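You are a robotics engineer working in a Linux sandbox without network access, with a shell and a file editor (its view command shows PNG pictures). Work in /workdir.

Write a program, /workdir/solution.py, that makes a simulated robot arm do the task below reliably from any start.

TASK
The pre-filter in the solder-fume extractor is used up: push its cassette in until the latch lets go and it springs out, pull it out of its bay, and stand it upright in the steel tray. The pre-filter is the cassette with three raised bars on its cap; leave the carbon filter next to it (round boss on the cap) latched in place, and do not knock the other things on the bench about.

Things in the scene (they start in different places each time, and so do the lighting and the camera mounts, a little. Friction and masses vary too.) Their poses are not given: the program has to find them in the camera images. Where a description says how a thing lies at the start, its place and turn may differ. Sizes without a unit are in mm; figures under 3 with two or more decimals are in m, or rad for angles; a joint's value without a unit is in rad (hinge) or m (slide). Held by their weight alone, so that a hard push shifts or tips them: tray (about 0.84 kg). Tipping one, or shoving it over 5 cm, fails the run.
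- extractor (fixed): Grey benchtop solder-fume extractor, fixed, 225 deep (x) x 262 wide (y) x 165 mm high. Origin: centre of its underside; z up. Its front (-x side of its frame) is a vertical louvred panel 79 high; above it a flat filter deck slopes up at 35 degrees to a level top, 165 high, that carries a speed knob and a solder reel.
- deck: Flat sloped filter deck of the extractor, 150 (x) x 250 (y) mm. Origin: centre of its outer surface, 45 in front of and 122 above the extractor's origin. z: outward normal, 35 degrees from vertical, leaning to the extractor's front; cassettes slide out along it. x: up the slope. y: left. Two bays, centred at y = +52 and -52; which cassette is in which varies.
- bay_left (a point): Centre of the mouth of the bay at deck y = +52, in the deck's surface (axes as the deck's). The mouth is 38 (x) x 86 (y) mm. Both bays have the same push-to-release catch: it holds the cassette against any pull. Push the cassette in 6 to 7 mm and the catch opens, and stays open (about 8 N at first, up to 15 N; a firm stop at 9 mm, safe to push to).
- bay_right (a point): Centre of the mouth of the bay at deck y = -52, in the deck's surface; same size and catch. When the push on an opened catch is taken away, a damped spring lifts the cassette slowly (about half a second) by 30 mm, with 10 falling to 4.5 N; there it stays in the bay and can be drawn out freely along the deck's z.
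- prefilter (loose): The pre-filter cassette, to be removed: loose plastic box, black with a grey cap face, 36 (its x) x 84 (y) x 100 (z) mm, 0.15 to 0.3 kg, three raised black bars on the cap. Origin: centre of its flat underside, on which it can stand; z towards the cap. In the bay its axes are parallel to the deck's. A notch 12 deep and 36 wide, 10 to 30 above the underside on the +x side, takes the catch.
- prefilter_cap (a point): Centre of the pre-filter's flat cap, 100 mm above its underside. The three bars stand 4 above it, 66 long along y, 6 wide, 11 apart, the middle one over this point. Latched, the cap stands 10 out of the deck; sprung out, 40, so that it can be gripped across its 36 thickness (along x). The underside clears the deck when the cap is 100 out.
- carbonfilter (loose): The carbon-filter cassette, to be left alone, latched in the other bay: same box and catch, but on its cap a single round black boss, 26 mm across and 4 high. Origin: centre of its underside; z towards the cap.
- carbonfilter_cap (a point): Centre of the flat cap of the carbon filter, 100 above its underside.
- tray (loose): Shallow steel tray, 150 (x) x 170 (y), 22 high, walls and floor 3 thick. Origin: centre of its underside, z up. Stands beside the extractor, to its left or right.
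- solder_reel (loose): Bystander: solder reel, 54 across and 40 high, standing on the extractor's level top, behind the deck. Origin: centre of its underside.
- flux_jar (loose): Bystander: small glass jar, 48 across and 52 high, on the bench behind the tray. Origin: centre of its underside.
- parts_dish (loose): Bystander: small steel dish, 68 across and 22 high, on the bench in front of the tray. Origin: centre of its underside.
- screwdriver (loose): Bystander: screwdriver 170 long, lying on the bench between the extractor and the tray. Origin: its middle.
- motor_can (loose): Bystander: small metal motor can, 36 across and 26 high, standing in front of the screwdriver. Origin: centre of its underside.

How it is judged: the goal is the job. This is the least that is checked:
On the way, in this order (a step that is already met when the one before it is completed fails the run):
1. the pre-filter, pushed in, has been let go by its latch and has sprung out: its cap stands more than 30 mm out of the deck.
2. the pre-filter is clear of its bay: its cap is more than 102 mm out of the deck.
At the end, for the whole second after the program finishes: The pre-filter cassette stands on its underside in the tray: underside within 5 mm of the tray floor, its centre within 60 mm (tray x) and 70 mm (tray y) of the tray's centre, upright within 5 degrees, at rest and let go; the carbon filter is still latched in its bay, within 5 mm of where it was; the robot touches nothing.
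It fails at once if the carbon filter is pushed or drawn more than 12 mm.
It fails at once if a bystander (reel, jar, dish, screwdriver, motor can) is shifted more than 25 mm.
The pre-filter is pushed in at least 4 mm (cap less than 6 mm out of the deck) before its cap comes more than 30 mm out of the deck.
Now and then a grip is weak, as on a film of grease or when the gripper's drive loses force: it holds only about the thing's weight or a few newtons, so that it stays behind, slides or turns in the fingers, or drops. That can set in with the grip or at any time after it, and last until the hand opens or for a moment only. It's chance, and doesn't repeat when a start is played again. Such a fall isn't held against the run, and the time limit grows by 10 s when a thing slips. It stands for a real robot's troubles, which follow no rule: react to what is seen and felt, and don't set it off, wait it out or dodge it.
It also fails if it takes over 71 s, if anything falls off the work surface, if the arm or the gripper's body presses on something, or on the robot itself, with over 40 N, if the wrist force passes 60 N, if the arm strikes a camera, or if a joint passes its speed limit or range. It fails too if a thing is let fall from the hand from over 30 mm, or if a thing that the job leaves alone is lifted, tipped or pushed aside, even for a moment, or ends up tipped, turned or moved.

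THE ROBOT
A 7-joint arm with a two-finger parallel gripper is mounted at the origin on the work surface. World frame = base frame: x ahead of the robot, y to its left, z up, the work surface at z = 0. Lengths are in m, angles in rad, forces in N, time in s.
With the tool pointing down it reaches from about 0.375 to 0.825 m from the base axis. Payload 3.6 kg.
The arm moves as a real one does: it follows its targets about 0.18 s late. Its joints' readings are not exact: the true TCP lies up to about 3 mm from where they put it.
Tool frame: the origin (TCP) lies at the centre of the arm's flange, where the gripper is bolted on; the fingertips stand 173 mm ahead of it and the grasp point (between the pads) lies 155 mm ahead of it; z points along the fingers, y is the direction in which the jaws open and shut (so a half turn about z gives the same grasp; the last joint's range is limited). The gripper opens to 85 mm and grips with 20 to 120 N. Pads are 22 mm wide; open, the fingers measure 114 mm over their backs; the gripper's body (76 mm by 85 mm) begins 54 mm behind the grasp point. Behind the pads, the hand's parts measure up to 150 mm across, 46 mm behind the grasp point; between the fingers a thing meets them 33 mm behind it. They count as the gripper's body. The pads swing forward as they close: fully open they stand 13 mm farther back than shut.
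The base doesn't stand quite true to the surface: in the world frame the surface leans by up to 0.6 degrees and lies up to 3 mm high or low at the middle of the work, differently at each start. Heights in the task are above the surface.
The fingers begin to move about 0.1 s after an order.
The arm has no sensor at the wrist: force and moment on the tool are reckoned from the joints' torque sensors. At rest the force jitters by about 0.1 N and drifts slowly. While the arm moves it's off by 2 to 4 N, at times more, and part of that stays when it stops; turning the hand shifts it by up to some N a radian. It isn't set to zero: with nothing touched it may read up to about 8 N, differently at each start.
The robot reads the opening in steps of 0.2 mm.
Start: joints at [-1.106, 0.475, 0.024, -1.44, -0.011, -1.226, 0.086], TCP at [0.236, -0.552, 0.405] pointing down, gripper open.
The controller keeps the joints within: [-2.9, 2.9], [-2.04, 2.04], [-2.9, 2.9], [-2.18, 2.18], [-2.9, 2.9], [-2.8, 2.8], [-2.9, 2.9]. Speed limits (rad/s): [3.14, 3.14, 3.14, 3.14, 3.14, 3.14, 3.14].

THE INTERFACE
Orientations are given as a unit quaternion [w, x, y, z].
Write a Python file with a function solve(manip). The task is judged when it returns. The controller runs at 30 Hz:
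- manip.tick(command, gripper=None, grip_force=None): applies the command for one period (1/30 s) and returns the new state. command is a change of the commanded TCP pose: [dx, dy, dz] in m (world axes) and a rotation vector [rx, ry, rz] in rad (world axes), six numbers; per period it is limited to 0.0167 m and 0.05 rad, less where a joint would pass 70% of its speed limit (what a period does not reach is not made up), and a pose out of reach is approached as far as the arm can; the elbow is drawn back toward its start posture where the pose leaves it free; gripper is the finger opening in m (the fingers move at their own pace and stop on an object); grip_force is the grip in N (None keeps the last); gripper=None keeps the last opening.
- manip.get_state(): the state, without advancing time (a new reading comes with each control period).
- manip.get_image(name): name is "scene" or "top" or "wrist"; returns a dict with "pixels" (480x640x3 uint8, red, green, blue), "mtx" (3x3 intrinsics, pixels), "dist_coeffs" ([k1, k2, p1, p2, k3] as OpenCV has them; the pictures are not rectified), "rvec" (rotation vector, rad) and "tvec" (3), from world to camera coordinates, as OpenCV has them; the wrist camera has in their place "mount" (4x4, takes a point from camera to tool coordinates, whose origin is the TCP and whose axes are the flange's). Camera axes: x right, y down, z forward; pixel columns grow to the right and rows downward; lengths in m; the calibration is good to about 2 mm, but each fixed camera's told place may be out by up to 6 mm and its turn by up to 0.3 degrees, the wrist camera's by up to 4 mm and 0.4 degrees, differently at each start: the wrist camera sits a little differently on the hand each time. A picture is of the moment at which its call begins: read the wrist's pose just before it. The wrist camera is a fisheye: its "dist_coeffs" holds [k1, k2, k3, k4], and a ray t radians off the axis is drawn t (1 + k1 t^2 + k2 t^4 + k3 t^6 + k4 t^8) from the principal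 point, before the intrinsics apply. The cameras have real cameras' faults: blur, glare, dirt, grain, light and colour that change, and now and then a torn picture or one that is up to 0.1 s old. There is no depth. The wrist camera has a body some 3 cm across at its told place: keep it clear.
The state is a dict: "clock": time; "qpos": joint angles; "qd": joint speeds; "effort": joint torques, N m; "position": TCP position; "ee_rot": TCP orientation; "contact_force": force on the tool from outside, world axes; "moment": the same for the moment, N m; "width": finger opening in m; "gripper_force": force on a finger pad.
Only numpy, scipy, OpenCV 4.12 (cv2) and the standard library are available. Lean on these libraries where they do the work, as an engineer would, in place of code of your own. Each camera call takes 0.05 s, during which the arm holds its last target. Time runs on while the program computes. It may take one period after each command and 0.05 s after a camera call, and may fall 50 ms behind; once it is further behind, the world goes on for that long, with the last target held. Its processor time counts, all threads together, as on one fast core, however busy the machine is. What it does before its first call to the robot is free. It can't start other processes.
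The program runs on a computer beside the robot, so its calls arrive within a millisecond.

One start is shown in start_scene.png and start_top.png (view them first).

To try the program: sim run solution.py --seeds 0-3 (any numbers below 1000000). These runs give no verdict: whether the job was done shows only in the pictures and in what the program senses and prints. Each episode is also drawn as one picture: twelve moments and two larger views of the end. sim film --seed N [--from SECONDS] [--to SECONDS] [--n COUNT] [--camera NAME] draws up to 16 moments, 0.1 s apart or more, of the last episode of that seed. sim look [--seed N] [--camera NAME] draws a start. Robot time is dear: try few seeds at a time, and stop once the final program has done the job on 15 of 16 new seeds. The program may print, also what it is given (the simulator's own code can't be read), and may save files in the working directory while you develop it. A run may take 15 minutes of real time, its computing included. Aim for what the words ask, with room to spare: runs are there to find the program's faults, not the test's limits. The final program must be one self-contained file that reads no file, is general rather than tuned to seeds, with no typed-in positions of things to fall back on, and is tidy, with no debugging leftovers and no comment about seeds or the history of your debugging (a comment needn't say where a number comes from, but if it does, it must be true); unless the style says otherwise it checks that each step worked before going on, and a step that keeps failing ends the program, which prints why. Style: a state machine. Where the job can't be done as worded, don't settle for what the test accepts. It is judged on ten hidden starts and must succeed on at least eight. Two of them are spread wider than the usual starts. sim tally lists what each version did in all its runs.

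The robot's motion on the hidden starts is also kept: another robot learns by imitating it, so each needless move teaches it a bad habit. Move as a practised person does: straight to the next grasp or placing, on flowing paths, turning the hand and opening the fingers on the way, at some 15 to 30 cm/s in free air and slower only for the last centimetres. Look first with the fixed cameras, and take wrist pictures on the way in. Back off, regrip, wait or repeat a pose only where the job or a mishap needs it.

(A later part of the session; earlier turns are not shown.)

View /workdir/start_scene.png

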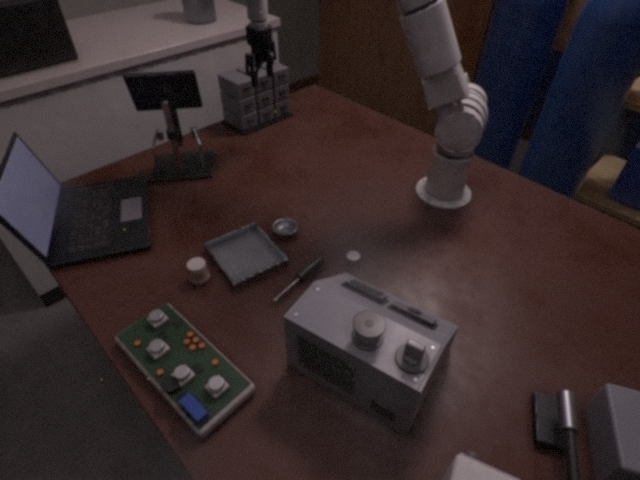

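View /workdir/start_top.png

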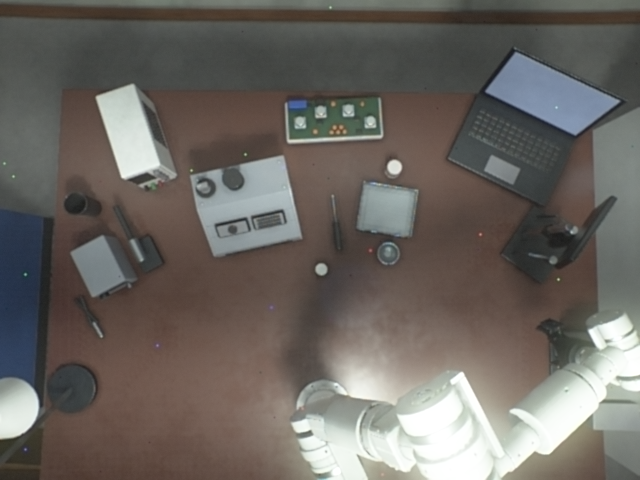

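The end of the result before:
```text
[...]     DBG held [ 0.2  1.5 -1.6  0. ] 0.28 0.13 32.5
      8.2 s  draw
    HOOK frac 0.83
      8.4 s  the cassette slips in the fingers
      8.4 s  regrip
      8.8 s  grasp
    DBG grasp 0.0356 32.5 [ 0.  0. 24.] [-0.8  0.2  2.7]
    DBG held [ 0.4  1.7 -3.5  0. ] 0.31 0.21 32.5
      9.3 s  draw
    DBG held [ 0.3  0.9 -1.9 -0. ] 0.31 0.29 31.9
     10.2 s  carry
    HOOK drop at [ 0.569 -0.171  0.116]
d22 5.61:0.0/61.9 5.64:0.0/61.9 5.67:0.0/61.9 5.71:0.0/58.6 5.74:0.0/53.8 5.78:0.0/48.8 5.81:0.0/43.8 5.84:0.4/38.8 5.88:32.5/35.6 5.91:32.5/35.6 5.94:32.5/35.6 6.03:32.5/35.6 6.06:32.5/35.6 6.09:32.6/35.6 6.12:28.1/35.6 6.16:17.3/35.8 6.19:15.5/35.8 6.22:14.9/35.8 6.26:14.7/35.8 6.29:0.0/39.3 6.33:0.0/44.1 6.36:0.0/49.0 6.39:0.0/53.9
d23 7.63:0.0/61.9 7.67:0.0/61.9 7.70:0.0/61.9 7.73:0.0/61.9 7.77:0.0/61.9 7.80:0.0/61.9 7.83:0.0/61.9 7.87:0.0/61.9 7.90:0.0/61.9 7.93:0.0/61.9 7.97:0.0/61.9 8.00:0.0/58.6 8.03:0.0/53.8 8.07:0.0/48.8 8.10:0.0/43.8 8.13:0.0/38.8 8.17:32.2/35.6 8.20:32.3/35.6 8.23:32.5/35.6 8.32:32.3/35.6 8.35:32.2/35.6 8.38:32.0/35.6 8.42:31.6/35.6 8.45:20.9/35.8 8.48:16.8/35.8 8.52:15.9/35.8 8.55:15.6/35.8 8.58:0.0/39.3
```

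```bash
cd /workdir && cat -n solution.py | sed -n 1,480p
```

```bash
cd /workdir && cat -n solution.py | sed -n 480,1000p
```

```text
     1	"""Take the pre-filter cassette out of the fume extractor and stand it in the tray.
     2	
     3	A state machine (class Job):
     4	    survey > approach > push > release > grasp > draw > carry > set_down > let_go
     5	A grip that slips in the bay leads to regrip, a cassette that shifts in the hand to realign, and
     6	one that falls to search > inspect > pick_up > stand_up.
     7	
     8	The top camera finds the extractor and the tray. The wrist camera matches models of edges to refine
     9	the bay on the way in and to watch the cassette. Poses are 4x4 matrices; lengths in m, angles in rad.
    10	"""
    11	import itertools
    12	from collections import Counter, deque
    13	
    14	import cv2
    15	import numpy as np
    16	from numpy.linalg import inv, norm
    17	from scipy.interpolate import BSpline
    18	from scipy.optimize import least_squares
    19	from scipy.spatial.transform import Rotation
    20	
    21	cv2.setNumThreads(1)
    22	
    23	
    24	# ---------------------------------------------------------------- geometry
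    25	
    26	def pose(rot=np.eye(3), at=(0, 0, 0)):
    27	    matrix = np.eye(4)
    28	    matrix[:3, :3], matrix[:3, 3] = rot, at
    29	    return matrix
    30	
    31	
    32	def shift(x=0., y=0., z=0.):
    33	    return pose(at=(x, y, z))
    34	
    35	
    36	def turn(axis, angle):
    37	    return pose(Rotation.from_euler(axis, angle).as_matrix())
    38	
    39	
    40	def apply(frame, points):
    41	    return np.asarray(points, float) @ frame[:3, :3].T + frame[:3, 3]
    42	
    43	
    44	def difference(a, b=np.eye(4)):
    45	    """The move from pose b to pose a: a translation and a rotation vector."""
    46	    return np.r_[a[:3, 3] - b[:3, 3], Rotation.from_matrix(a[:3, :3] @ b[:3, :3].T).as_rotvec()]
    47	
    48	
    49	def moved(frame, move):
    50	    return pose(Rotation.from_rotvec(move[3:]).as_matrix() @ frame[:3, :3], frame[:3, 3] + move[:3])
    51	
    52	
    53	def heading(vector):
    54	    return np.arctan2(vector[1], vector[0])
    55	
    56	
    57	def capped(vector, limit):
    58	    return vector * min(1., limit / max(norm(vector), 1e-12))
    59	
    60	
    61	UP = np.array([0, 0, 1.])
    62	
    63	# The extractor and the tray.
    64	SLOPE = np.radians(35)
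    65	DECK = shift(-.045, 0, .122) @ turn('y', -SLOPE)    # in the extractor's frame
    66	HOUSING = np.array([.1125, .131, .205])             # half depth, half width, height with the reel
    67	BAY_Y = .052
    68	BEZEL = .0238, .0477                                # half sizes of the dark frame round a bay
    69	LATCHED, SPRUNG = .010, .040                        # cap above the deck
    70	TRAY_FLOOR = .003
    71	
    72	# The cassette; its origin is the centre of its underside.
    73	THICKNESS, LENGTH, HEIGHT, BARS = .036, .084, .100, .004
    74	SEAMS, PLEATS = (.070, .090), (.025, .065)          # markings on its sides, measured down from the cap
    75	SIZE, MIDDLE = np.array([THICKNESS, LENGTH, HEIGHT]), HEIGHT / 2 * UP
    76	
    77	# The hand. "Hand" poses are those of the grasp point, "tool" poses those of the flange.
    78	GRASP = shift(z=.155)
    79	TIP, PAD_HALF_WIDTH = .018, .011                    # shut fingertips ahead of the grasp point
    80	DOWN = pose([[0, -1, 0], [-1, 0, 0], [0, 0, -1]])   # pointing down, jaws along x, camera to the right
    81	OPEN, WIDE_OPEN = .062, .086
    82	GRIP, TIGHT_GRIP = 25., 70.
    83	
    84	PERIOD = 1 / 30
    85	FAST, TOUCH_SPEED, LOWER_SPEED = .28, .025, .018
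    86	MIN_SUPPORT = .12                                   # below this an edge match is not believed
    87	TRIES = 5
    88	
    89	
    90	class Failure(Exception):
    91	    """The job cannot go on."""
    92	
    93	
    94	# ---------------------------------------------------------------- pictures
    95	
    96	class View:
    97	    """A picture with its camera model. The wrist camera also needs its pose in the world."""
    98	
    99	    def __init__(self, shot, camera=None):
   100	        self.pixels = shot['pixels']
   101	        self.lens = np.asarray(shot['mtx'], float), np.asarray(shot['dist_coeffs'], float)
   102	        self.fisheye = camera is not None
   103	        if camera is None:
   104	            camera = inv(pose(Rotation.from_rotvec(np.ravel(shot['rvec'])).as_matrix(), np.ravel(shot['tvec'])))
   105	        self.camera = camera
   106	        self.gradient = None
   107	
   108	    def project(self, points):
   109	        local = apply(inv(self.camera), np.reshape(points, (-1, 3)))
   110	        if self.fisheye:
   111	            pixels = cv2.fisheye.distortPoints(local[:, None, :2] / np.maximum(local[:, None, 2:], 1e-3), *self.lens)
   112	        else:
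   113	            pixels = cv2.projectPoints(local, np.zeros(3), np.zeros(3), *self.lens)[0]
   114	        return pixels.reshape(*np.shape(points)[:-1], 2).astype(np.float32)
   115	
   116	    def eye(self, frame):
   117	        """The camera's place in a frame."""
   118	        return apply(inv(frame), self.camera[:3, 3])
   119	
   120	    def ray(self, frame, point):
   121	        """Unit vector from a point of the frame toward the camera, in the frame's axes."""
   122	        return (self.eye(frame) - point) / norm(self.eye(frame) - point)
   123	
   124	    def plan(self, frame, shape, res):
   125	        """Lab picture of the frame's xy plane, centred on its origin: x to the right, y down."""
   126	        step = 8
   127	        ys, xs = (((np.arange(-1, n // step + 1) + .5) * step - n / 2) * res for n in shape)
   128	        x, y = np.meshgrid(xs, ys)
   129	        grid = cv2.resize(self.project(apply(frame, np.dstack([x, y, 0 * x]))), None, fx=step, fy=step)
   130	        picture = cv2.remap(self.pixels, grid[step:-step, step:-step], None, cv2.INTER_LINEAR,
   131	                            borderMode=cv2.BORDER_REPLICATE)
   132	        return cv2.cvtColor(picture, cv2.COLOR_RGB2LAB).astype(np.float32)
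   133	
   134	    def find_edges(self, blur=1.1, hidden=(), redness=0.):
   135	        """Prepare the gradient of the log brightness, blank where the `hidden` convex solids are seen.
   136	
   137	        `redness` makes red count as brighter, which sets grey things off against the bench.
   138	        """
   139	        mix = np.float32([[.3 + redness, .59 - redness, .11]])
   140	        grey = cv2.GaussianBlur(cv2.transform(self.pixels.astype(np.float32), mix), None, blur)
   141	        grey = np.log(np.maximum(grey, 0) + 20)
   142	        self.gradient = np.dstack([cv2.Sobel(grey, -1, 1, 0), cv2.Sobel(grey, -1, 0, 1)]) * (blur / 8)
   143	        for corners in hidden:
   144	            cv2.fillConvexPoly(self.gradient, cv2.convexHull(self.project(corners).astype(np.int32)), (0, 0))
   145	        return self
   146	
   147	    def support(self, model, frames):
   148	        """How well the model's edges lie on the picture's at each of the poses; at most 1."""
   149	        points = model.points.reshape(-1, 3) @ frames[:, :3, :3].transpose(0, 2, 1) + frames[:, None, :3, 3]
   150	        pixels = self.project(points)
   151	        shape = (len(frames), *model.points.shape[:2], 2)
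   152	        gradient = cv2.remap(self.gradient, pixels, None, cv2.INTER_LINEAR).reshape(shape).mean(2)
   153	        along = pixels.reshape(shape)[:, :, -1] - pixels.reshape(shape)[:, :, 0]
   154	        across = (gradient[..., 1] * along[..., 0] - gradient[..., 0] * along[..., 1]) / (norm(along, axis=-1) + .5)
   155	        across = np.where(model.signed, across, np.abs(across))
   156	        return (across / (np.abs(across) + .06)).mean(1)
   157	
   158	    def align(self, model, frame, steps, counts, centre=np.zeros(3), rounds=6):
   159	        """Best pose near `frame` and its support: a grid search, then ever finer ones.
   160	
   161	        Each step is a shift and a turn about `centre` in the frame; the grid goes `counts` of them each way.
   162	        """
   163	        steps = np.array(steps, float)
   164	        for _ in range(rounds + 1):
   165	            moves = np.array(list(itertools.product(*(range(-n, n + 1) for n in counts)))) @ steps
   166	            frames = np.tile(np.eye(4), (len(moves), 1, 1))
   167	            frames[:, :3, :3] = Rotation.from_rotvec(moves[:, 3:]).as_matrix()
   168	            frames[:, :3, 3] = moves[:, :3] + centre - frames[:, :3, :3] @ centre
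   169	            frames = frame @ frames
   170	            scores = self.support(model, frames)
   171	            frame = frames[scores.argmax()]
   172	            steps, counts = steps * .65, [1] * len(steps)
   173	        return frame, scores.max()
   174	
   175	
   176	def slide(x=0., y=0., z=0.):
   177	    """A step for View.align that shifts."""
   178	    return x, y, z, 0, 0, 0
   179	
   180	
   181	def spin(x=0., y=0., z=0.):
   182	    """A step for View.align that turns."""
   183	    return 0, 0, 0, x, y, z
   184	
   185	
   186	# ---------------------------------------------------------------- edge models for the wrist camera
   187	
   188	class Edges:
   189	    """Edges to look for, given as (start, end, signed, number of pieces); every piece has one vote.
   190	
   191	    A signed edge has its darker side on the left as the picture shows it. Pieces that one of the
   192	    boxes (low corner, high corner) hides from the eye are left out.
   193	    """
   194	
   195	    def __init__(self, lines, eye=None, boxes=()):
   196	        points, signed = [], []
   197	        for start, end, sign, count in lines:
   198	            points.append(np.linspace(start, end, 6 * count + 1)[1::2].reshape(count, 3, 3))
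   199	            signed += [sign] * count
   200	        self.points, self.signed = np.concatenate(points), np.array(signed)
   201	        for box in boxes:
   202	            middle = self.points[:, 1]
   203	            crossings = (np.array(box)[:, None] - middle) / (eye - middle + 1e-9)
   204	            seen = np.maximum(crossings.min(0).max(1), 0) + .004 > crossings.max(0).min(1)
   205	            self.points, self.signed = self.points[seen], self.signed[seen]
   206	
   207	
   208	def sides(x, y, z, half_x, half_y, eye):
   209	    """A level rectangle's sides, anticlockwise: start, end, and whether the eye is outside that side."""
   210	    corners = np.array([[1, 1, 0], [-1, 1, 0], [-1, -1, 0], [1, -1, 0]]) * (half_x, half_y, 0) + (x, y, z)
   211	    for start, end in zip(corners, np.roll(corners, -1, axis=0)):
   212	        yield start, end, np.cross(end - start, eye - start)[2] < 0
   213	
   214	
   215	def cassette_lines(y, cap, depth, eye, bars=True):
   216	    """Edges and boxes of a cassette seen from above, its cap at height `cap` and `depth` of its body showing."""
   217	    lines = []
   218	    boxes = [((-THICKNESS / 2, y - LENGTH / 2, cap - depth), (THICKNESS / 2, y + LENGTH / 2, cap))]
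   219	    for start, end, facing in sides(0, y, cap, THICKNESS / 2, LENGTH / 2, eye):
   220	        narrow = norm(end - start) < LENGTH - .001
   221	        lines.append((end, start, facing and narrow, 6))
   222	        if depth > 2 * LATCHED:
   223	            lines.append((start, start - depth * UP, False, round(depth / .012)))
   224	        if depth >= HEIGHT:
   225	            lines.append((start - depth * UP, end - depth * UP, False, 8))
   226	            if narrow:
   227	                lines.append((start - SEAMS[0] * UP, end - SEAMS[0] * UP, False, 3))
   228	    if bars:
   229	        for x in (-.011, 0, .011):
   230	            boxes.append(((x - .003, y - .033, cap), (x + .003, y + .033, cap + BARS)))
   231	            for start, end, facing in sides(x, y, cap, .003, .033, eye):
   232	                long = norm(end - start) > .01
   233	                rise = BARS * UP * (long or not facing)
   234	                lines.append((start + rise, end + rise, not long, 4 if long else 2))
   235	    else:
   236	        angles = np.linspace(0, 2 * np.pi, 13)
   237	        boss = np.c_[.0133 * np.cos(angles), y + .0133 * np.sin(angles), np.full(13, cap + BARS / 2)]
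   238	        lines += [(start, end, True, 1) for start, end in zip(boss, boss[1:])]
   239	    return lines, boxes
   240	
   241	
   242	def cassette_edges(view, cassette, depth=HEIGHT):
   243	    eye = view.eye(cassette)
   244	    lines, boxes = cassette_lines(0, HEIGHT, depth, eye)
   245	    return Edges(lines, eye, boxes)
   246	
   247	
   248	def deck_edges(view, deck, side, cap):
   249	    """The deck with the pre-filter in the bay on `side`, its cap so far out."""
   250	    eye = view.eye(deck)
   251	    lines, boxes = [((-.075, -.12, 0), (-.075, .12, 0), False, 12)], []
   252	    for bay, height in ((side, cap), (-side, LATCHED)):
   253	        y, outer = bay * BAY_Y, bay * HOUSING[1]
   254	        cassette, solids = cassette_lines(y, height, height, eye, bars=bay == side)
   255	        lines += cassette + [((-.075, outer, 0), (.075, outer, 0), False, 14)]
   256	        lines += [(start, end, True, 6) for start, end, _ in sides(0, y, .0005, *BEZEL, eye)]
   257	        boxes += solids
   258	    return Edges(lines, eye, boxes)
   259	
   260	
   261	def finger_edges():
   262	    """The shut fingers, drawn as (y, z) in mm in the plane of the pads' sides that face the camera."""
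   263	    dark_outlines = ([(14.2, 134), (13.7, 157), (11.6, 161.7), (7.1, 161.7), (7.1, 140)],
   264	                     [(-7, 140), (-7, 161.7), (-9.4, 161.6), (-11.6, 157), (-11.6, 138.5), (-14.2, 134)],
   265	                     [(1.45, 140), (1.45, 172.5), (-1.45, 172.5), (-1.45, 140)])
   266	    lines = [((PAD_HALF_WIDTH, -.007, .1727), (PAD_HALF_WIDTH, .007, .1727), False, 3)]
   267	    for outline in dark_outlines:
   268	        points = np.c_[np.full(len(outline), PAD_HALF_WIDTH), np.divide(outline, 1000)]
   269	        lines += [(a, b, True, 1 + int(norm(b - a) / .01)) for a, b in zip(points, points[1:])]
   270	    return Edges(lines)
   271	
   272	
   273	def hand_solids(tool, width):
   274	    """Corners of boxes that cover the hand as the wrist camera sees it."""
   275	    half = width / 2
   276	    tip = .174 - .013 * (width / .085) ** 2.5
   277	    boxes = [((-.03, .03), (-.05, .05), (.07, .088))]
   278	    for s in (-1, 1):
   279	        boxes += [((-.011, .012), (s * half, s * (half + .008)), (tip - .04, tip)),
   280	                  ((-.011, .013), (s * (half + .005), s * (half + .016)), (tip - .05, tip - .012)),
   281	                  ((0, .02), (s * (half + .002), s * .075), (.09, tip - .056))]
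   282	    return [apply(tool, list(itertools.product(*box))) for box in boxes]
   283	
   284	
   285	# ---------------------------------------------------------------- survey with the top camera
   286	
   287	REACH_CENTRE = .6, 0.   # middle of the part of the bench that the arm can work on
   288	
   289	
   290	def detail(picture, res):
   291	    return cv2.GaussianBlur(picture, None, .002 / res) - cv2.GaussianBlur(picture, None, .012 / res)
   292	
   293	
   294	def deck_template(side, res):
   295	    """The two cassettes from above, the pre-filter on `side`."""
   296	    fine = .0005
   297	    x, y = np.meshgrid(np.arange(-.05, .05, fine) + fine / 2, np.arange(-.12, .12, fine) + fine / 2)
   298	    picture = np.ones_like(x, np.float32)
   299	    for bay in (1, -1):
   300	        across = np.abs(y - bay * BAY_Y)
   301	        picture[(x > -.019) & (x < .026) & (across < .044)] = .1
   302	        picture[(np.abs(x) < .017) & (across < .040)] = .75
   303	        if bay == side:
   304	            for bar in (-.011, 0, .011):
   305	                picture[(np.abs(x - bar) < .003) & (across < .033)] = .1
   306	        else:
   307	            picture[np.hypot(x, across) < .013] = .2
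   308	    picture = cv2.GaussianBlur(picture, None, .002 / fine)
   309	    picture = cv2.resize(picture, None, fx=fine / res * np.cos(SLOPE), fy=fine / res, interpolation=cv2.INTER_AREA)
   310	    return detail(picture, res)
   311	
   312	
   313	def peak(scores, frame, res):
   314	    """The frame moved to the highest score of a map that is centred on it, and that score."""
   315	    _, score, _, place = cv2.minMaxLoc(scores)
   316	    return frame @ shift(*(np.array(place) - (np.array(scores.shape[::-1]) - 1) / 2) * res), score
   317	
   318	
   319	def blank(scores, frame, res, point, radius):
   320	    """Clear a map that is centred on the frame round a point of the world."""
   321	    centre = apply(inv(frame), point)[:2] / res + np.array(scores.shape[::-1]) / 2
   322	    cv2.circle(scores, centre.astype(int), round(radius / res), 0, -1)
   323	
   324	
   325	def best(found):
   326	    """Of tuples (pose, score, ...), the one with the highest score."""
   327	    return max(found, key=lambda item: item[1])
   328	
   329	
   330	def find_deck(view):
   331	    """The deck's pose, how well it matches, and the pre-filter's side (+1 left, -1 right)."""
   332	    caps = apply(DECK, LATCHED * UP)
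   333	    res, found = .004, []
   334	    pair = (deck_template(1, res) + deck_template(-1, res)) / 2
   335	    housing = np.ones((81, 97), np.float32)     # the grey housing is less red than the bench round it
   336	    housing[8:-8, 33:89] = 0
   337	    rows, columns = (np.subtract(housing.shape, pair.shape) + 1) // 2
   338	    for yaw in np.radians(np.arange(-48, 49, 4)):
   339	        frame = shift(*REACH_CENTRE, caps[2]) @ turn('z', yaw)
   340	        lab = view.plan(frame, (256, 176), res)
   341	        scores = cv2.matchTemplate(detail(lab[..., 0], res), pair, cv2.TM_CCOEFF_NORMED)
   342	        red = cv2.copyMakeBorder(lab[..., 1], rows, rows, columns, columns, cv2.BORDER_REPLICATE)
   343	        scores += cv2.matchTemplate(red, housing, cv2.TM_CCOEFF_NORMED)[:scores.shape[0], :scores.shape[1]]
   344	        found.append(peak(scores, frame, res))
   345	    rough = best(found)[0]
   346	
   347	    res, found = .002, []
   348	    templates = {side: deck_template(side, res) for side in (1, -1)}
   349	    for yaw in np.radians(np.arange(-5, 5.1, .5)):
   350	        frame = rough @ turn('z', yaw)
   351	        picture = detail(view.plan(frame, (136, 56), res)[..., 0], res)
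   352	        for side, template in templates.items():
   353	            found.append((*peak(cv2.matchTemplate(picture, template, cv2.TM_CCOEFF_NORMED), frame, res), side))
   354	    frame, score, side = best(found)
   355	    return frame @ shift(*-caps) @ DECK, score, side
   356	
   357	
   358	def find_tray(view, deck):
   359	    """The tray's pose, to within a quarter turn, and its score: four straight rims round a plain grey floor."""
   360	    res, rim, found = .004, .022, []
   361	    for yaw in np.radians(np.arange(-45, 45, 3)):
   362	        frame = shift(*REACH_CENTRE, rim) @ turn('z', yaw)
   363	        lab = cv2.GaussianBlur(view.plan(frame, (288, 192), res)[..., :2] * np.float32([.25, 1]), None, .7)
   364	        rim_x, rim_y = (np.minimum(cv2.magnitude(*cv2.split(cv2.blur(cv2.Sobel(lab, -1, *order), size))), 60)
   365	                        for order, size in (((1, 0), (1, 33)), ((0, 1), (33, 1))))
   366	        busy = np.abs(cv2.Laplacian(cv2.GaussianBlur(lab[..., 0], None, 1.5), -1, ksize=3))
   367	        red_inside, red_near, red_far = (cv2.blur(lab[..., 1], (n, n)) for n in (33, 45, 55))
   368	        red_around = (red_far * 55 ** 2 - red_near * 45 ** 2) / (55 ** 2 - 45 ** 2)
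   369	        floor = np.clip((red_around - red_inside) / 5, .1, 1) / (1 + cv2.blur(np.minimum(busy, 10), (27, 27)))
   370	        blank(floor, frame, res, (deck @ inv(DECK))[:3, 3], .19)
   371	        for a, b in ((18, 21), (21, 18)):       # the rims' distances from the centre, in cells
   372	            rims = np.roll(rim_x, a, 1) * np.roll(rim_x, -a, 1) * np.roll(rim_y, b, 0) * np.roll(rim_y, -b, 0)
   373	            found.append(peak((floor * np.sqrt(np.sqrt(rims)))[24:-24, 24:-24], frame, res))
   374	    tray, score = best(found)
   375	    return tray @ shift(z=-rim), score
   376	
   377	
   378	# ---------------------------------------------------------------- finding a fallen cassette
   379	
   380	def find_change(before, after, bay):
   381	    """The place on the bench where two top pictures differ most, apart from the emptied bay."""
   382	    frame, res, shape = shift(*REACH_CENTRE, THICKNESS), .004, (256, 176)
   383	    change = np.log(after.plan(frame, shape, res) + 20) - np.log(before.plan(frame, shape, res) + 20)
   384	    change = cv2.GaussianBlur(change * np.float32([1, 6, 6]), None, 1)
   385	    change = np.abs(change - cv2.blur(change, (121, 121))).max(2)
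   386	    eye = after.camera[:3, 3]
   387	    blank(change, frame, res, eye + (bay[:3, 3] - eye) * (eye[2] - THICKNESS) / (eye[2] - bay[2, 3]), .056)
   388	    return peak(cv2.blur(np.minimum(change, .4), (21, 21))[:, 6:-6], frame, res)[0][:2, 3]
   389	
   390	
   391	def loose_edges(view, cassette):
   392	    """A cassette in any attitude: its box, and the markings of the faces that the camera sees well."""
   393	    eye, lines = view.eye(cassette), []
   394	    for start, end, _ in sides(0, 0, HEIGHT, THICKNESS / 2, LENGTH / 2, eye):
   395	        depths = [0, HEIGHT]
   396	        outward = np.cross(end - start, UP) / norm(end - start)
   397	        if outward @ view.ray(cassette, (start + end) / 2) > .3:
   398	            depths.append(SEAMS[0])
   399	            if abs(outward[0]) > .5:
   400	                depths.append(SEAMS[1])
   401	                left, right = start + (end - start) / 14, end - (end - start) / 14
   402	                pleats = [left - PLEATS[0] * UP, right - PLEATS[0] * UP, right - PLEATS[1] * UP, left - PLEATS[1] * UP]
   403	                lines += [(a, b, True) for a, b in zip(pleats, pleats[1:] + pleats[:1])]
   404	        lines += [(start, start - HEIGHT * UP, False)] + [(start - d * UP, end - d * UP, False) for d in depths]
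   405	    if view.ray(cassette, HEIGHT * UP)[2] > .3:
   406	        lines += [(a, b, False) for x in (-.011, 0, .011) for a, b, _ in sides(x, 0, HEIGHT + BARS, .003, .033, eye)]
   407	    ends = view.project(apply(cassette, [line[:2] for line in lines]))
   408	    counts = np.round(norm(ends[:, 1] - ends[:, 0], axis=1) / 10).astype(int)
   409	    box = MIDDLE - SIZE / 2, MIDDLE + SIZE / 2
   410	    return Edges([(*line, count) for line, count in zip(lines, counts) if count], eye, [box])
   411	
   412	
   413	def fit_loose(view, cassette, size, counts, rounds=6):
   414	    """Align a cassette that lies level: along the bench, about the vertical and toward the camera.
   415	
   416	    The score grows with the length of edge that is found.
   417	    """
   418	    world_x, world_y, world_z = cassette[:3, :3]
   419	    steps = [slide(*size * world_x), slide(*size * world_y), spin(*30 * size * world_z),
   420	             slide(*.003 * view.ray(cassette, MIDDLE))]
   421	    cassette, _ = view.align(loose_edges(view, cassette), cassette, steps[:len(counts)], counts, MIDDLE, rounds)
   422	    model = loose_edges(view, cassette)
   423	    return cassette, (view.support(model, cassette[None])[0] - .25) * len(model.points)
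   424	
   425	
   426	def refine_loose(view, cassette, hidden):
   427	    return fit_loose(view.find_edges(1.1, hidden, 1.), cassette, .0015, (4, 4, 1, 2))
   428	
   429	
   430	def find_loose(view, spot, hidden):
   431	    """The fallen cassette near a spot on the bench: upright, on a narrow side or flat, either way round."""
   432	    view.find_edges(2.5, hidden, 2.5)
   433	    candidates = []
   434	    for rest, tall in ((np.eye(4), HEIGHT), (turn('x', np.pi / 2), LENGTH), (turn('y', np.pi / 2), THICKNESS)):
   435	        found = []
   436	        for yaw in np.radians(np.arange(0, 180 if tall == HEIGHT else 360, 12)):
   437	            cassette = shift(*spot, tall / 2 + .005) @ turn('z', yaw) @ rest @ shift(*-MIDDLE)
   438	            found.append(fit_loose(view, cassette, .004, (7, 7, 0), rounds=3))
   439	        first = best(found)[0]
   440	        reversed_ends = [item for item in found if item[0][:3, 2] @ first[:3, 2] < 0]
   441	        candidates += [first, best(reversed_ends)[0]] if reversed_ends else [first]
   442	    r = [refine_loose(view, cassette, hidden) for cassette in candidates]
   443	    print('DBG rests', [round(float(x[1]), 1) for x in r])
   444	    return best(r)
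   445	
   446	
   447	# ---------------------------------------------------------------- the arm
   448	
   449	# Joint origins and axes, each in the frame of the link before it.
   450	LINKS = np.array([[0, 0, .2478], [0, .0709, 0], [0, 0, .4887], [0, -.0607, 0],
   451	                  [0, 0, .396], [0, -.0558, 0], [0, 0, .1431]])
   452	AXES = np.array([[0, 0, 1], [0, 1, 0], [0, 0, 1], [0, -1, 0], [0, 0, 1], [0, -1, 0], [0, 0, 1.]])
   453	LIMITS = np.array([2.9, 2.04, 2.9, 2.18, 2.9, 2.8, 2.9])
   454	# Spheres (x, y, z, radius, in the tool frame) round the hand behind its pads, the camera and the wrist.
   455	HAND_SPHERES = np.array([[0, .055, .11, .025], [0, -.055, .11, .025], [0, 0, .07, .05],
   456	                         [.074, .018, .031, .025], [0, 0, 0, .05], [0, 0, -.14, .09]])
   457	
   458	
   459	def kinematics(joints):
   460	    """The tool's pose and its Jacobian."""
   461	    rot, at, axes, origins = np.eye(3), np.zeros(3), [], []
   462	    for link, axis, joint in zip(LINKS, AXES, Rotation.from_rotvec(AXES * joints[:, None]).as_matrix()):
   463	        at = at + rot @ link
   464	        axes.append(rot @ axis)
   465	        origins.append(at)
   466	        rot = rot @ joint
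   467	    return pose(rot * (-1, -1, 1), at), np.vstack([np.cross(axes, at - np.array(origins)).T, np.transpose(axes)])
   468	
   469	
   470	def posture(hand, joints, home):
   471	    """Joint angles for a hand pose, drawn toward `home` as the controller draws them, and how far they miss it."""
   472	    tool, weight = hand @ inv(GRASP), np.array([100, 100, 100, 30, 30, 30])
   473	    fit = least_squares(lambda q: np.r_[weight * difference(kinematics(q)[0], tool), .3 * (q - home)],
   474	                        np.clip(joints, -LIMITS, LIMITS),
   475	                        lambda q: np.vstack([weight[:, None] * kinematics(q)[1], .3 * np.eye(7)]),
   476	                        bounds=(-LIMITS, LIMITS), max_nfev=15)
   477	    return fit.x, norm(fit.fun[:6]) / 100
   478	
   479	
   480	def path_poses(waypoints, start_speed=0., end_speed=0., settle=0., acceleration=.7):
```

```text
   480	def path_poses(waypoints, start_speed=0., end_speed=0., settle=0., acceleration=.7):
   481	    """One pose for each period along a flowing path through (pose, speed limit) waypoints; corners are cut.
   482	
   483	    The last pose is held for `settle` seconds.
   484	    """
   485	    frames, speeds = zip(*waypoints)
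   486	    base = frames[len(frames) // 2]
   487	    nodes = [np.r_[difference(frame, base), speed] for frame, speed in zip(frames, speeds)]
   488	    degree = min(2, len(nodes) - 1)
   489	    knots = np.r_[[0] * degree, np.linspace(0, 1, len(nodes) - degree + 1), [1] * degree]
   490	    samples = BSpline(knots, nodes, degree)(np.linspace(0, 1, 240))
   491	    moves, speed = samples[:, :6], samples[:, 6]
   492	    strides = np.diff(moves, axis=0)
   493	    lengths = np.maximum(norm(strides[:, :3], axis=1), .25 * norm(strides[:, 3:], axis=1)) + 1e-8
   494	    speed[0], speed[-1] = start_speed, end_speed
   495	    gained = 2 * acceleration * np.r_[0, np.cumsum(lengths)]
   496	    speed = np.sqrt(np.min(speed ** 2 + np.abs(gained[:, None] - gained), axis=1))
   497	    times = np.r_[0, np.cumsum(2 * lengths / (speed[1:] + speed[:-1]))]
   498	    for time in np.arange(PERIOD, times[-1] + PERIOD + settle, PERIOD):
   499	        yield moved(base, np.array([np.interp(time, times, column) for column in moves.T]))
   500	
   501	
   502	def over(frame, tips, lean):
   503	    """The hand on the frame's z axis, leaning to the left about its x, the shut fingertips `tips` above it."""
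   504	    reach = TIP * np.cos(lean) + PAD_HALF_WIDTH * abs(np.sin(lean))
   505	    return frame @ shift(z=tips + reach) @ turn('x', -lean) @ DOWN
   506	
   507	
   508	def swing(start, end, end_speed=FAST):
   509	    """Waypoints from one hand pose to another, above the things on the bench and round the robot's base."""
   510	    waypoints = [(start, FAST), (end, end_speed)]
   511	    if norm((end - start)[:2, 3]) > .2:
   512	        angle = heading(end[:2, 3]) - heading(start[:2, 3])
   513	        radius = (norm(start[:2, 3]) + norm(end[:2, 3]) + .1) / 2 / np.cos(angle / 4) ** 2
   514	        bearing = heading(start[:2, 3]) + .55 * angle
   515	        middle = moved(start, .5 * difference(end, start))
   516	        middle[:3, 3] = radius * np.cos(bearing), radius * np.sin(bearing), .29
   517	        waypoints.insert(1, (middle, FAST))
   518	    return waypoints
   519	
   520	
   521	class Arm:
   522	    """Steers the hand to absolute poses, in the terms of the arm's own readings."""
   523	
   524	    def __init__(self, manip):
   525	        self.manip = manip
   526	        self.read(manip.get_state())
   527	        self.home, self.start = self.joints, self.hand
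   528	        self.previous = self.hand       # the hand one period ago
   529	        self.aim = self.tool            # where the tool will come to rest
   530	        self.sent = deque(maxlen=24)    # recent commands, with their times
   531	        self.unloaded = self.force      # the force reading with nothing touched
   532	        self.mount_error = np.zeros(3)  # of the wrist camera, in the tool frame
   533	
   534	    def read(self, state):
   535	        self.clock, self.width, self.pad_force = state['clock'], state['width'], state['gripper_force']
   536	        self.joints, self.force = np.array(state['qpos']), np.array(state['contact_force'])
   537	        self.tool = pose(Rotation.from_quat(state['ee_rot'], scalar_first=True).as_matrix(), state['position'])
   538	        self.hand = self.tool @ GRASP
   539	
   540	    @property
   541	    def goal(self):
   542	        return self.aim @ GRASP
   543	
   544	    @property
   545	    def load(self):
   546	        return self.force - self.unloaded
   547	
   548	    @property
   549	    def solids(self):
   550	        return hand_solids(self.tool, self.width)
   551	
   552	    def pending(self):
   553	        """The part of the commands that the arm, a critically damped follower, has yet to make."""
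   554	        times, moves = zip(*self.sent)
   555	        age = np.maximum(self.clock - np.array(times) - .013, 0) / .079
   556	        return ((1 + age) * np.exp(-age)) @ np.array(moves)
   557	
   558	    def step(self, hand, opening=None, grip=None, free=True):
   559	        """One period toward the pose. In free air, drift in the position and force readings is taken out."""
   560	        if free:
   561	            self.unloaded = self.unloaded + .12 * self.load
   562	        move = difference(hand @ inv(GRASP), self.aim)
   563	        move *= min(1., .016 / max(norm(move[:3]), 1e-9), .048 / max(norm(move[3:]), 1e-9))
   564	        self.previous = self.hand
   565	        self.read(self.manip.tick(move, opening, grip))
   566	        self.sent.append((self.clock, move))
   567	        self.aim = moved(self.aim, move)
   568	        if free:
   569	            self.aim = moved(self.aim, .12 * (difference(self.tool, self.aim) + self.pending()))
   570	
   571	    def follow(self, waypoints, opening=None, settle=0., max_load=np.inf):
   572	        """Run a path. Stops, and returns False, if the hand meets more than `max_load`."""
   573	        for hand in path_poses(waypoints, settle=settle):
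   574	            self.step(hand, opening)
   575	            if norm(self.load) > max_load:
   576	                self.step(self.previous, free=False)
   577	                return False
   578	        return True
   579	
   580	    def hold(self, seconds, opening, grip=None):
   581	        """Stay where the hand is while the fingers move."""
   582	        hand = self.hand
   583	        for _ in range(round(seconds / PERIOD)):
   584	            self.step(hand, opening, grip, free=False)
   585	
   586	    def look(self):
   587	        """A wrist picture, placed in the world."""
   588	        self.read(self.manip.get_state())
   589	        shot = self.manip.get_image('wrist')
   590	        return View(shot, self.tool @ shift(*self.mount_error) @ np.asarray(shot['mount']))
   591	
   592	    def calibrate(self, view):
   593	        """Correct the wrist camera's place, in this picture too, by where it sees the shut fingers."""
   594	        seen, score = view.align(finger_edges(), self.tool, [slide(y=.0007), slide(z=.001)], (10, 17))
   595	        if score < .3:
   596	            return
   597	        error, ray = (inv(self.tool) @ seen)[:3, 3], view.ray(self.tool, (GRASP @ shift(z=TIP))[:3, 3])
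   598	        error = error - ray * (error @ ray)     # nothing is learnt along the line of sight
   599	        self.mount_error = self.mount_error - error
   600	        view.camera = shift(*self.tool[:3, :3] @ -error) @ view.camera
   601	
   602	    def strain(self, hands):
   603	        """How far the joints must turn to go through these poses; infinite if one is out of reach."""
   604	        joints, turned = self.joints, 0.
   605	        for start, end in zip([self.hand] + hands, hands):
   606	            move = difference(end, start)
   607	            for share in np.linspace(0, 1, 2 + int(norm(move[3:]) / .5))[1:]:
   608	                last, (joints, miss) = joints, posture(moved(start, share * move), joints, self.home)
   609	                turned += norm(joints - last)
   610	                if miss > .004:
   611	                    return np.inf
   612	        return turned + 10 * max(0., np.max(np.abs(joints) - LIMITS) + .2)
   613	
   614	
   615	# ---------------------------------------------------------------- the job
   616	
   617	class Job:
   618	    """The state machine: each state is a method that returns the next state."""
   619	
   620	    def __init__(self, manip):
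   621	        self.arm = Arm(manip)
   622	        self.overview = None                # the first top picture
   623	        self.deck = self.tray = None        # poses
   624	        self.side = 0                       # the pre-filter's bay: +1 left, -1 right
   625	        self.lean = 0.                      # of the hand against the cassette, about the jaws' axis
   626	        self.sprung = False                 # whether the cassette is known to have sprung out
   627	        self.held = self.held_seen = None   # the cassette in the hand: as known, and as the camera has it
   628	        self.span = self.firm = 0.          # the opening and the pad force of the present grip
   629	        self.place = None                   # where the cassette is to stand
   630	        self.spot = self.loose = None       # where a fallen cassette is: roughly, and its pose
   631	
   632	    def run(self):
   633	        state, visits = self.survey, Counter()
   634	        while state:
   635	            visits[state] += 1
   636	            if visits[state] > TRIES:
   637	                raise Failure(f'the step "{state.__name__}" keeps failing')
   638	            self.say(state.__name__)
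   639	            state = state()
   640	        self.say('the pre-filter stands in the tray')
   641	
   642	    def say(self, text):
   643	        print(f'{self.arm.clock:5.1f} s  {text}')
   644	
   645	    # ---- poses
   646	
   647	    @property
   648	    def bay(self):
   649	        return self.deck @ shift(y=self.side * BAY_Y)
   650	
   651	    def over_bay(self, tips):
   652	        return over(self.bay, tips, self.lean)
   653	
   654	    def tips_height(self, hand):
   655	        return (hand - self.over_bay(0))[:3, 3] @ self.bay[:3, 2]
   656	
   657	    def drawn(self, hand):
   658	        """Height of the held cassette's underside above the deck."""
   659	        return (inv(self.bay) @ hand @ self.held)[2, 3]
   660	
   661	    def choose_lean(self):
   662	        """Lean the hand outward if drawing the cassette straight would cramp the elbow."""
   663	        joints = self.arm.home.copy()
   664	        joints[[0, 3, 5, 6]] = heading(self.bay[:2, 3]), -1.9, -.6, np.pi / 2
   665	        options = []
   666	        for lean in np.sign(self.deck[1, 3]) * np.radians([0, 12, 24]):
   667	            joints, miss = posture(over(self.bay, .09, lean), joints, self.arm.home)
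   668	            options.append((max(abs(joints[3]), 2.05) + 20 * miss + .05 * abs(lean), lean))
   669	        return min(options)[1]
   670	
   671	    def has_room(self, hand, floor):
   672	        """Whether the hand stays off the extractor, and above a height."""
   673	        centres, radii = apply(hand @ inv(GRASP), HAND_SPHERES[:, :3]), HAND_SPHERES[:, 3]
   674	        gaps = norm(np.maximum(np.abs(apply(DECK @ inv(self.deck), centres)) - HOUSING, 0), axis=1)
   675	        return np.all(gaps > radii + .005) and np.all(centres[:, 2] - radii > floor)
   676	
   677	    # ---- senses
   678	
   679	    def sight_deck(self, view, cap, span, all_axes):
   680	        """The deck's pose and support, searching `span` along it and, if so told, its depth and turn too."""
   681	        centre = np.array([0, self.side * BAY_Y - .03, LATCHED])
   682	        steps, counts = [slide(x=.002), slide(y=.002)], [round(span / .002)] * 2
   683	        if all_axes:
   684	            steps, counts = steps + [slide(*.005 * view.ray(self.deck, centre)), spin(z=.012)], counts + [0, 0]
   685	        return view.align(deck_edges(view, self.deck, self.side, cap), self.deck, steps, counts, centre)
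   686	
   687	    def sight_cap(self, view, lowest, highest):
   688	        """The best support for the pre-filter's cap within a range of heights."""
   689	        frames = np.array([self.bay @ shift(z=cap - HEIGHT) for cap in np.arange(lowest, highest, .0005)])
   690	        return view.support(cassette_edges(view, frames[0], LATCHED), frames).max()
   691	
   692	    def sight_held(self, depth, sink, sway, tilt=0.):
   693	        """Where the camera sees the cassette in the hand, searching so far along its z and y and about its x.
   694	
   695	        Also returns how many times better that fits than where it was last seen.
   696	        """
   697	        view = self.arm.look().find_edges(hidden=self.arm.solids)
   698	        cassette = self.arm.hand @ self.held_seen
   699	        model = cassette_edges(view, cassette, depth)
   700	        steps, counts = [slide(z=.0015), slide(y=.001), slide(x=.0005)], [round(sink / .0015), round(sway / .001), 0]
   701	        if tilt:
   702	            steps, counts = steps + [spin(x=.045)], counts + [round(tilt / .045)]
   703	        seen, score = view.align(model, cassette, steps, counts, np.array([0, -.035, HEIGHT]))
   704	        print('DBG held', (difference(inv(cassette) @ seen)[:4] * 1e3).round(1), round(score, 2), round(view.support(model, cassette[None])[0], 2), round(self.arm.pad_force, 1))
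   705	        return inv(self.arm.hand) @ seen, score / max(view.support(model, cassette[None])[0], MIN_SUPPORT)
   706	
   707	    def shifted_in_hand(self):
   708	        """Whether two pictures agree that the cassette has slid or turned; if so, its place in the hand is updated."""
   709	        for search in ((.009, .003, .2), (.027, .008, .45)):
   710	            seen, gain = self.sight_held(HEIGHT, *search)
   711	            move = difference(inv(self.held_seen) @ seen)
   712	            if gain < 1.4 or (abs(move[2]) < .006 and abs(move[3]) < .08):
   713	                return False
   714	        self.held, self.held_seen = seen @ inv(self.held_seen) @ self.held, seen
   715	        return True
   716	
   717	    def touching_cap(self):
   718	        return (self.arm.width < .004 and self.arm.pad_force > 1.5) or self.arm.load @ self.bay[:3, 2] > 7
   719	
   720	    def holding(self):
   721	        return self.arm.width > self.span - .004
   722	
   723	    def squeeze(self):
   724	        """A tighter grip if the pads' force sags, as it does when the cassette slides; else no change."""
   725	        if self.arm.pad_force > self.firm - 4:
   726	            return None
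   727	        self.say('the grip sags: squeezing harder')
   728	        self.firm = 0.
   729	        return TIGHT_GRIP
   730	
   731	    def give_way(self):
   732	        """A small move across the bay's axis that eases a sideways load."""
   733	        load = self.bay[:3, :3].T @ self.arm.load * (1, 1, 0)
   734	        return self.bay[:3, :3] @ capped((load - capped(load, 4.5)) * .0006 * PERIOD, .0004)
   735	
   736	    # ---- states of the job
   737	
   738	    def survey(self):
   739	        """Find the deck, the pre-filter's bay and the tray in the top picture."""
   740	        self.overview = View(self.arm.manip.get_image('top'))
   741	        self.deck, deck_score, self.side = find_deck(self.overview)
   742	        self.tray, tray_score = find_tray(self.overview, self.deck)
   743	        if deck_score < .35 or tray_score < 6:
   744	            self.say('the extractor or the tray is not clearly seen')
   745	            return self.survey
   746	        self.say(f'deck at {self.deck[:2, 3].round(3)}, tray at {self.tray[:2, 3].round(3)}, '
   747	                 f'pre-filter on the {"left" if self.side > 0 else "right"}')
< truncated lines 269-272 >
...ures on the way."""
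   752	        arm = self.arm
   753	        self.lean = self.choose_lean()
   754	        waypoints = swing(arm.goal, self.over_bay(.14), .2)
   755	        waypoints += [(self.over_bay(.07), .12), (self.over_bay(LATCHED + BARS + .007), .04)]
   756	        planned, surveyed, correction = self.bay, self.deck, np.eye(4)
   757	        looks, sightings, bars_lead = [.10, .07, .045], [], 0.
   758	        for hand in path_poses(waypoints, end_speed=TOUCH_SPEED):
   759	            correction = moved(correction, .25 * difference(inv(planned) @ self.bay, correction))
   760	            arm.step(planned @ correction @ inv(planned) @ hand, 0., GRIP)
   761	            height = self.tips_height(arm.hand)
   762	            if norm((inv(self.bay) @ arm.hand)[:2, 3]) > .05:
   763	                continue
   764	            if height < .05 and self.touching_cap():
   765	                break
   766	            if looks and height < looks[0]:
   767	                looks.pop(0)
   768	                view = arm.look()
   769	                arm.calibrate(view.find_edges())
   770	                view.find_edges(1.1 if sightings else 1.5, arm.solids)
   771	                deck, score = self.sight_deck(view, LATCHED, .018 if len(sightings) < 2 else .008, True)
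   772	                print('DBG deck', (difference(inv(self.deck) @ deck)[[0, 1, 2, 5]] * 1e3).round(1), round(score, 2), (arm.mount_error * 1e3).round(1))
   773	                if score < MIN_SUPPORT:
   774	                    continue
   775	                sightings.append(difference(deck, surveyed))
   776	                self.deck = moved(surveyed, np.median(sightings, axis=0)) if len(sightings) > 2 else deck
   777	                bars_lead += score - view.support(deck_edges(view, deck, -self.side, LATCHED), deck[None])[0]
   778	                if bars_lead < -.04:
   779	                    self.say('the bars are on the other cassette')
   780	                    self.side = -self.side
   781	                    return self.approach
   782	        if not sightings:
   783	            self.say('the wrist camera did not see the bay')
   784	            return self.approach
   785	        return self.push
   786	
   787	    def push(self):
   788	        """Feel for the cap, then push it in past the point at which the catch opens."""
   789	        arm = self.arm
   790	        height = self.tips_height(arm.goal)
   791	        while not self.touching_cap():
   792	            height -= TOUCH_SPEED * PERIOD
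   793	            if height < 0:
   794	                if self.held is None:
   795	                    raise Failure('the fingertips did not meet the cap')
   796	                self.say('the bay is empty')
   797	                return self.search
   798	            arm.step(self.over_bay(height), 0.)
   799	        touch = (self.tips_height(arm.previous) + self.tips_height(arm.hand)) / 2
   800	        self.sprung = touch > SPRUNG - .008
   801	        if self.sprung:
   802	            return self.release
   803	        while touch - self.tips_height(arm.hand) < .0085 and arm.load @ self.bay[:3, 2] < 20:
   804	            brisk = touch - .0095
   805	            height = max(height - .04 * PERIOD, brisk) if height > brisk else height - .005 * PERIOD
   806	            if height < touch - .015:
   807	                raise Failure('the arm does not follow the push')
   808	            arm.step(self.over_bay(height), free=False)
   809	        print('DBG touch', round(touch, 4), round(touch - self.tips_height(arm.hand), 4), round(arm.load @ self.bay[:3, 2], 1))
   810	        self.deck = self.deck @ shift(z=touch - LATCHED - BARS)
   811	        return self.release
   812	
   813	    def release(self):
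   814	        """Take the push away, opening the fingers once they are clear, and make sure the cassette has sprung out."""
   815	        arm = self.arm
   816	        for hand in path_poses([(arm.goal, .15), (self.over_bay(SPRUNG + BARS + .010), .15)], settle=.35):
   817	            height = self.tips_height(arm.hand)
   818	            self.sprung |= height > LATCHED + BARS + .005 and arm.width < .004 and arm.pad_force > .3
   819	            clear = height > SPRUNG - .004
   820	            arm.step(hand, OPEN if clear else None, free=clear)
   821	        view = arm.look().find_edges(hidden=arm.solids)
   822	        self.sprung |= self.sight_cap(view, SPRUNG - .005, SPRUNG + .005) > self.sight_cap(view, 0, LATCHED + .005)
   823	        if not self.sprung:
   824	            self.say('the cassette does not stand out')
   825	            arm.hold(.5, 0.)
   826	            return self.push
   827	        deck, score = self.sight_deck(view, SPRUNG, .004, False)
   828	        if score > MIN_SUPPORT:
   829	            self.deck = moved(self.deck, .7 * difference(deck, self.deck))
   830	        return self.grasp
   831	
   832	    def grasp(self):
   833	        """Go down over the cassette and close on it, letting the hand centre itself."""
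   834	        arm = self.arm
   835	        hand = self.over_bay(.006)
   836	        if not arm.follow([(arm.goal, .15), (hand, .1)], OPEN, max_load=15):
   837	            self.say('something is in the way of the fingers')
   838	            return self.release
   839	        steady = 0
   840	        for _ in range(45):
   841	            ease = self.give_way()
   842	            hand = shift(*ease) @ hand
   843	            arm.step(hand, 0., GRIP, free=arm.width > THICKNESS + .006)
   844	            steady = steady + 1 if arm.width < THICKNESS + .002 and norm(ease) < 6e-5 else 0
   845	            if steady >= 3:
   846	                break
   847	        print('DBG grasp', arm.width, round(arm.pad_force, 1), ((inv(self.bay) @ hand)[:3, 3] * 1e3).round(1), arm.load.round(1))
   848	        if abs(arm.width - THICKNESS) > .004:
   849	            self.say('the fingers did not close on the cassette')
   850	            self.sprung = False
   851	            arm.hold(.4, OPEN)
   852	            return self.release
   853	        if arm.pad_force < .8 * GRIP:
   854	            self.say('the grip is weak')
   855	            return self.regrip
   856	        self.deck = self.deck @ shift(x=(inv(self.bay) @ arm.hand)[0, 3])   # the jaws have found its middle
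   857	        self.span, self.firm = THICKNESS, arm.pad_force
   858	        self.held = self.held_seen = inv(arm.hand) @ self.bay @ shift(z=SPRUNG - HEIGHT)
   859	        self.held_seen = self.sight_held(SPRUNG, .003, .005)[0]
   860	        return self.draw
   861	
   862	    def draw(self):
   863	        """Pull the cassette out along the bay's axis, feeling and watching that it comes with the hand."""
   864	        arm = self.arm
   865	        start, axis = arm.goal, self.bay[:3, 2]
   866	        end = shift(*axis * (.012 - self.drawn(start))) @ start
   867	        ease, looked = np.zeros(3), False
   868	        for hand in path_poses([(start, .1), (end, .1)], end_speed=.1):
   869	            ease += self.give_way()
   870	            arm.step(shift(*ease) @ hand, free=False)
   871	            slipped = not self.holding() or arm.pad_force < self.firm - 6
   872	            if not looked and self.drawn(arm.hand) > -.028:
   873	                looked = True
   874	                seen, gain = self.sight_held(SPRUNG, .024, .001)
   875	                slipped |= (inv(self.held_seen) @ seen)[2, 3] < -.007 and gain > 1.5
   876	            if slipped or norm(arm.load) > 35:
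   877	                self.say('the cassette slips in the fingers' if slipped else 'the cassette sticks in its bay')
   878	                return self.regrip
   879	        return self.carry
   880	
   881	    def carry(self):
   882	        """Lift it clear of the deck, turning it upright, and take it to the tray."""
   883	        start = self.arm.goal @ self.held
   884	        toward = np.sign((inv(self.deck) @ self.tray)[1, 3])
   885	        beside = self.deck @ shift(0, toward * (HOUSING[1] + .06), .05) @ turn('y', SLOPE)
   886	        self.place = shift(*self.tray[:2, 3], TRAY_FLOOR) @ turn('z', np.clip(heading(self.tray[:2, 0]), -.4, .4))
   887	        return self.bring([(start, .12), (start @ shift(.004, 0, .03) @ turn('y', .2 * SLOPE), .2), (beside, FAST),
   888	                           (self.place @ shift(z=.09), .25)], gap=.010, start_speed=.1, look=True)
   889	
   890	    def bring(self, route, gap, start_speed=0., look=False):
   891	        """Take the cassette along the route and on down to `gap` above the tray's floor. Returns the next state."""
   892	        arm = self.arm
   893	        route = route + [(self.place @ shift(z=.045), .14), (self.place @ shift(z=gap), .04)]
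   894	        waypoints = [(cassette @ inv(self.held), speed) for cassette, speed in route]
   895	        for hand in path_poses(waypoints, start_speed, LOWER_SPEED):
   896	            arm.step(hand, 0., self.squeeze())
   897	            if not self.holding():
   898	                self.say('the cassette has dropped')
   899	                return self.search
   900	            x, y, height = (inv(self.place) @ arm.hand @ self.held)[:3, 3]
   901	            if height < .045 and np.hypot(x, y) < .03 and arm.load[2] > 10:
   902	                break
   903	            if look and height < .08 and np.hypot(x, y) < .09:
   904	                look = False
   905	                if self.shifted_in_hand():
   906	                    self.say('the cassette has shifted in the fingers')
   907	                    return self.realign
   908	        return self.set_down
   909	
   910	    def set_down(self):
   911	        """Lower it until the tray bears it."""
   912	        arm = self.arm
   913	        hand = arm.goal
   914	        while arm.load[2] < 6 and (hand @ self.held)[2, 3] > -.012:
   915	            hand = shift(z=-LOWER_SPEED * PERIOD) @ hand
   916	            arm.step(hand)
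   917	            if not self.holding():
   918	                break
   919	        print('DBG down', (arm.hand @ self.held)[:3, 3].round(4))
   920	        return self.let_go
   921	
   922	    def let_go(self):
   923	        """Open, rise clear and see that it stands."""
   924	        arm = self.arm
   925	        hand, standing = arm.hand, self.place.copy()
   926	        standing[:3, 3] = (hand @ self.held)[:3, 3].clip((-1, -1, -.003), (1, 1, .009))
   927	        arm.hold(.25, min(self.span + .026, WIDE_OPEN))
   928	        arm.follow([(hand, .2), (shift(*.035 * (UP - hand[:3, 2])) @ hand, .2)], settle=.2)
   929	        view = arm.look().find_edges(hidden=arm.solids)
   930	        steps = [slide(x=.002), slide(y=.002), slide(z=.004), spin(z=.03)]
   931	        seen, score = view.align(cassette_edges(view, standing), standing, steps, (3, 6, 1, 0))
   932	        print('DBG final', (difference(inv(standing) @ seen) * 1e3).round(1), round(score, 2))
   933	        if score > .28:
   934	            return None
   935	        self.say('the cassette is not seen standing')
   936	        self.spot = standing[:2, 3]
   937	        return self.inspect
   938	
   939	    # ---- states for mishaps
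   940	
   941	    def regrip(self):
   942	        """Let the cassette slide back onto its spring, first taking it well into the bay if it is nearly out."""
   943	        arm = self.arm
   944	        if self.held is not None and self.holding() and self.drawn(arm.hand) > -.03:
   945	            deeper = shift(*self.bay[:3, 2] * (-.035 - self.drawn(arm.hand))) @ arm.hand
   946	            if not arm.follow([(arm.hand, .06), (deeper, .06)], settle=.2, max_load=15):
   947	                return self.draw
   948	        arm.hold(.4, OPEN)
   949	        return self.grasp
   950	
   951	    def realign(self):
   952	        """Go on down, with the cassette as it now sits in the hand."""
   953	        return self.bring([(self.arm.goal @ self.held, .15)], gap=.02)
   954	
   955	    def search(self):
   956	        """Get the arm out of the top camera's way and see what has changed on the bench."""
   957	        arm = self.arm
   958	        arm.follow([(arm.goal, FAST)] + swing(shift(z=.1) @ arm.goal, arm.start), WIDE_OPEN, settle=.2)
   959	        self.spot = find_change(self.overview, View(arm.manip.get_image('top')), self.bay)
   960	        return self.inspect
   961	
   962	    def inspect(self):
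   963	        """Look from above how the cassette lies."""
   964	        arm = self.arm
   965	        hover = over(shift(self.spot[0], self.spot[1] + .03), .2, 0)
   966	        arm.follow(swing(arm.goal, hover), WIDE_OPEN, settle=.4)
   967	        self.loose, score = find_loose(arm.look(), self.spot, arm.solids)
   968	        print('DBG loose', apply(self.loose, MIDDLE).round(3), self.loose[2, :3].round(2), round(score, 1))
   969	        if score < 7:
   970	            self.say('no cassette is seen there')
   971	            return self.search
   972	        self.spot = apply(self.loose, MIDDLE)[:2]
   973	        in_tray = np.abs((inv(self.tray) @ self.loose)[:2, 3]).max() < .055
   974	        return None if in_tray and self.loose[2, 2] > .5 else self.pick_up
   975	
   976	    def choose_grip(self):
   977	        """A hand pose in the fallen cassette's frame from which it can be stood up, and the span of that grip."""
   978	        up = np.round(self.loose[2, :3])
   979	        if up[2] > 0:
   980	            span, grips = THICKNESS, [shift(z=HEIGHT - .016) @ DOWN]
   981	        else:   # near the cap, leaning over it, so that the hand is still above the bench when it stands
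   982	            span, tall = (LENGTH, THICKNESS) if up[0] else (THICKNESS, LENGTH)
   983	            corner = turn('z', heading(up) - np.pi / 2) @ shift(0, tall / 2 - .017, .075)
   984	            grips = [corner @ turn('x', -lean) @ DOWN for lean in np.radians([60, 70])]
   985	        options = [(self.arm.strain([shift(z=.12) @ self.loose @ grip, self.loose @ grip]), grip)
   986	                   for grip in grips + [grip @ turn('z', np.pi) for grip in grips]
   987	                   if self.has_room(self.loose @ grip, 0)]
   988	        strain, grip = min(options, key=lambda option: option[0], default=(np.inf, None))
   989	        if np.isinf(strain):
   990	            raise Failure('the fallen cassette lies where the hand cannot take it')
   991	        return grip, span
   992	
   993	    def pick_up(self):
   994	        """Grip the fallen cassette. If a finger lands on it, as it may across its length, try a hair to the side."""
   995	        arm = self.arm
   996	        grip, self.span = self.choose_grip()
   997	        standoff = self.loose @ grip @ shift(z=-.06)
   998	        high = pose(standoff[:3, :3], (*standoff[:2, 3], arm.goal[2, 3]))
   999	        arm.follow([(arm.goal, FAST), (high, FAST), (standoff, .15)], settle=.4)
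  1000	        self.loose = refine_loose(arm.look(), self.loose, arm.solids)[0]
```

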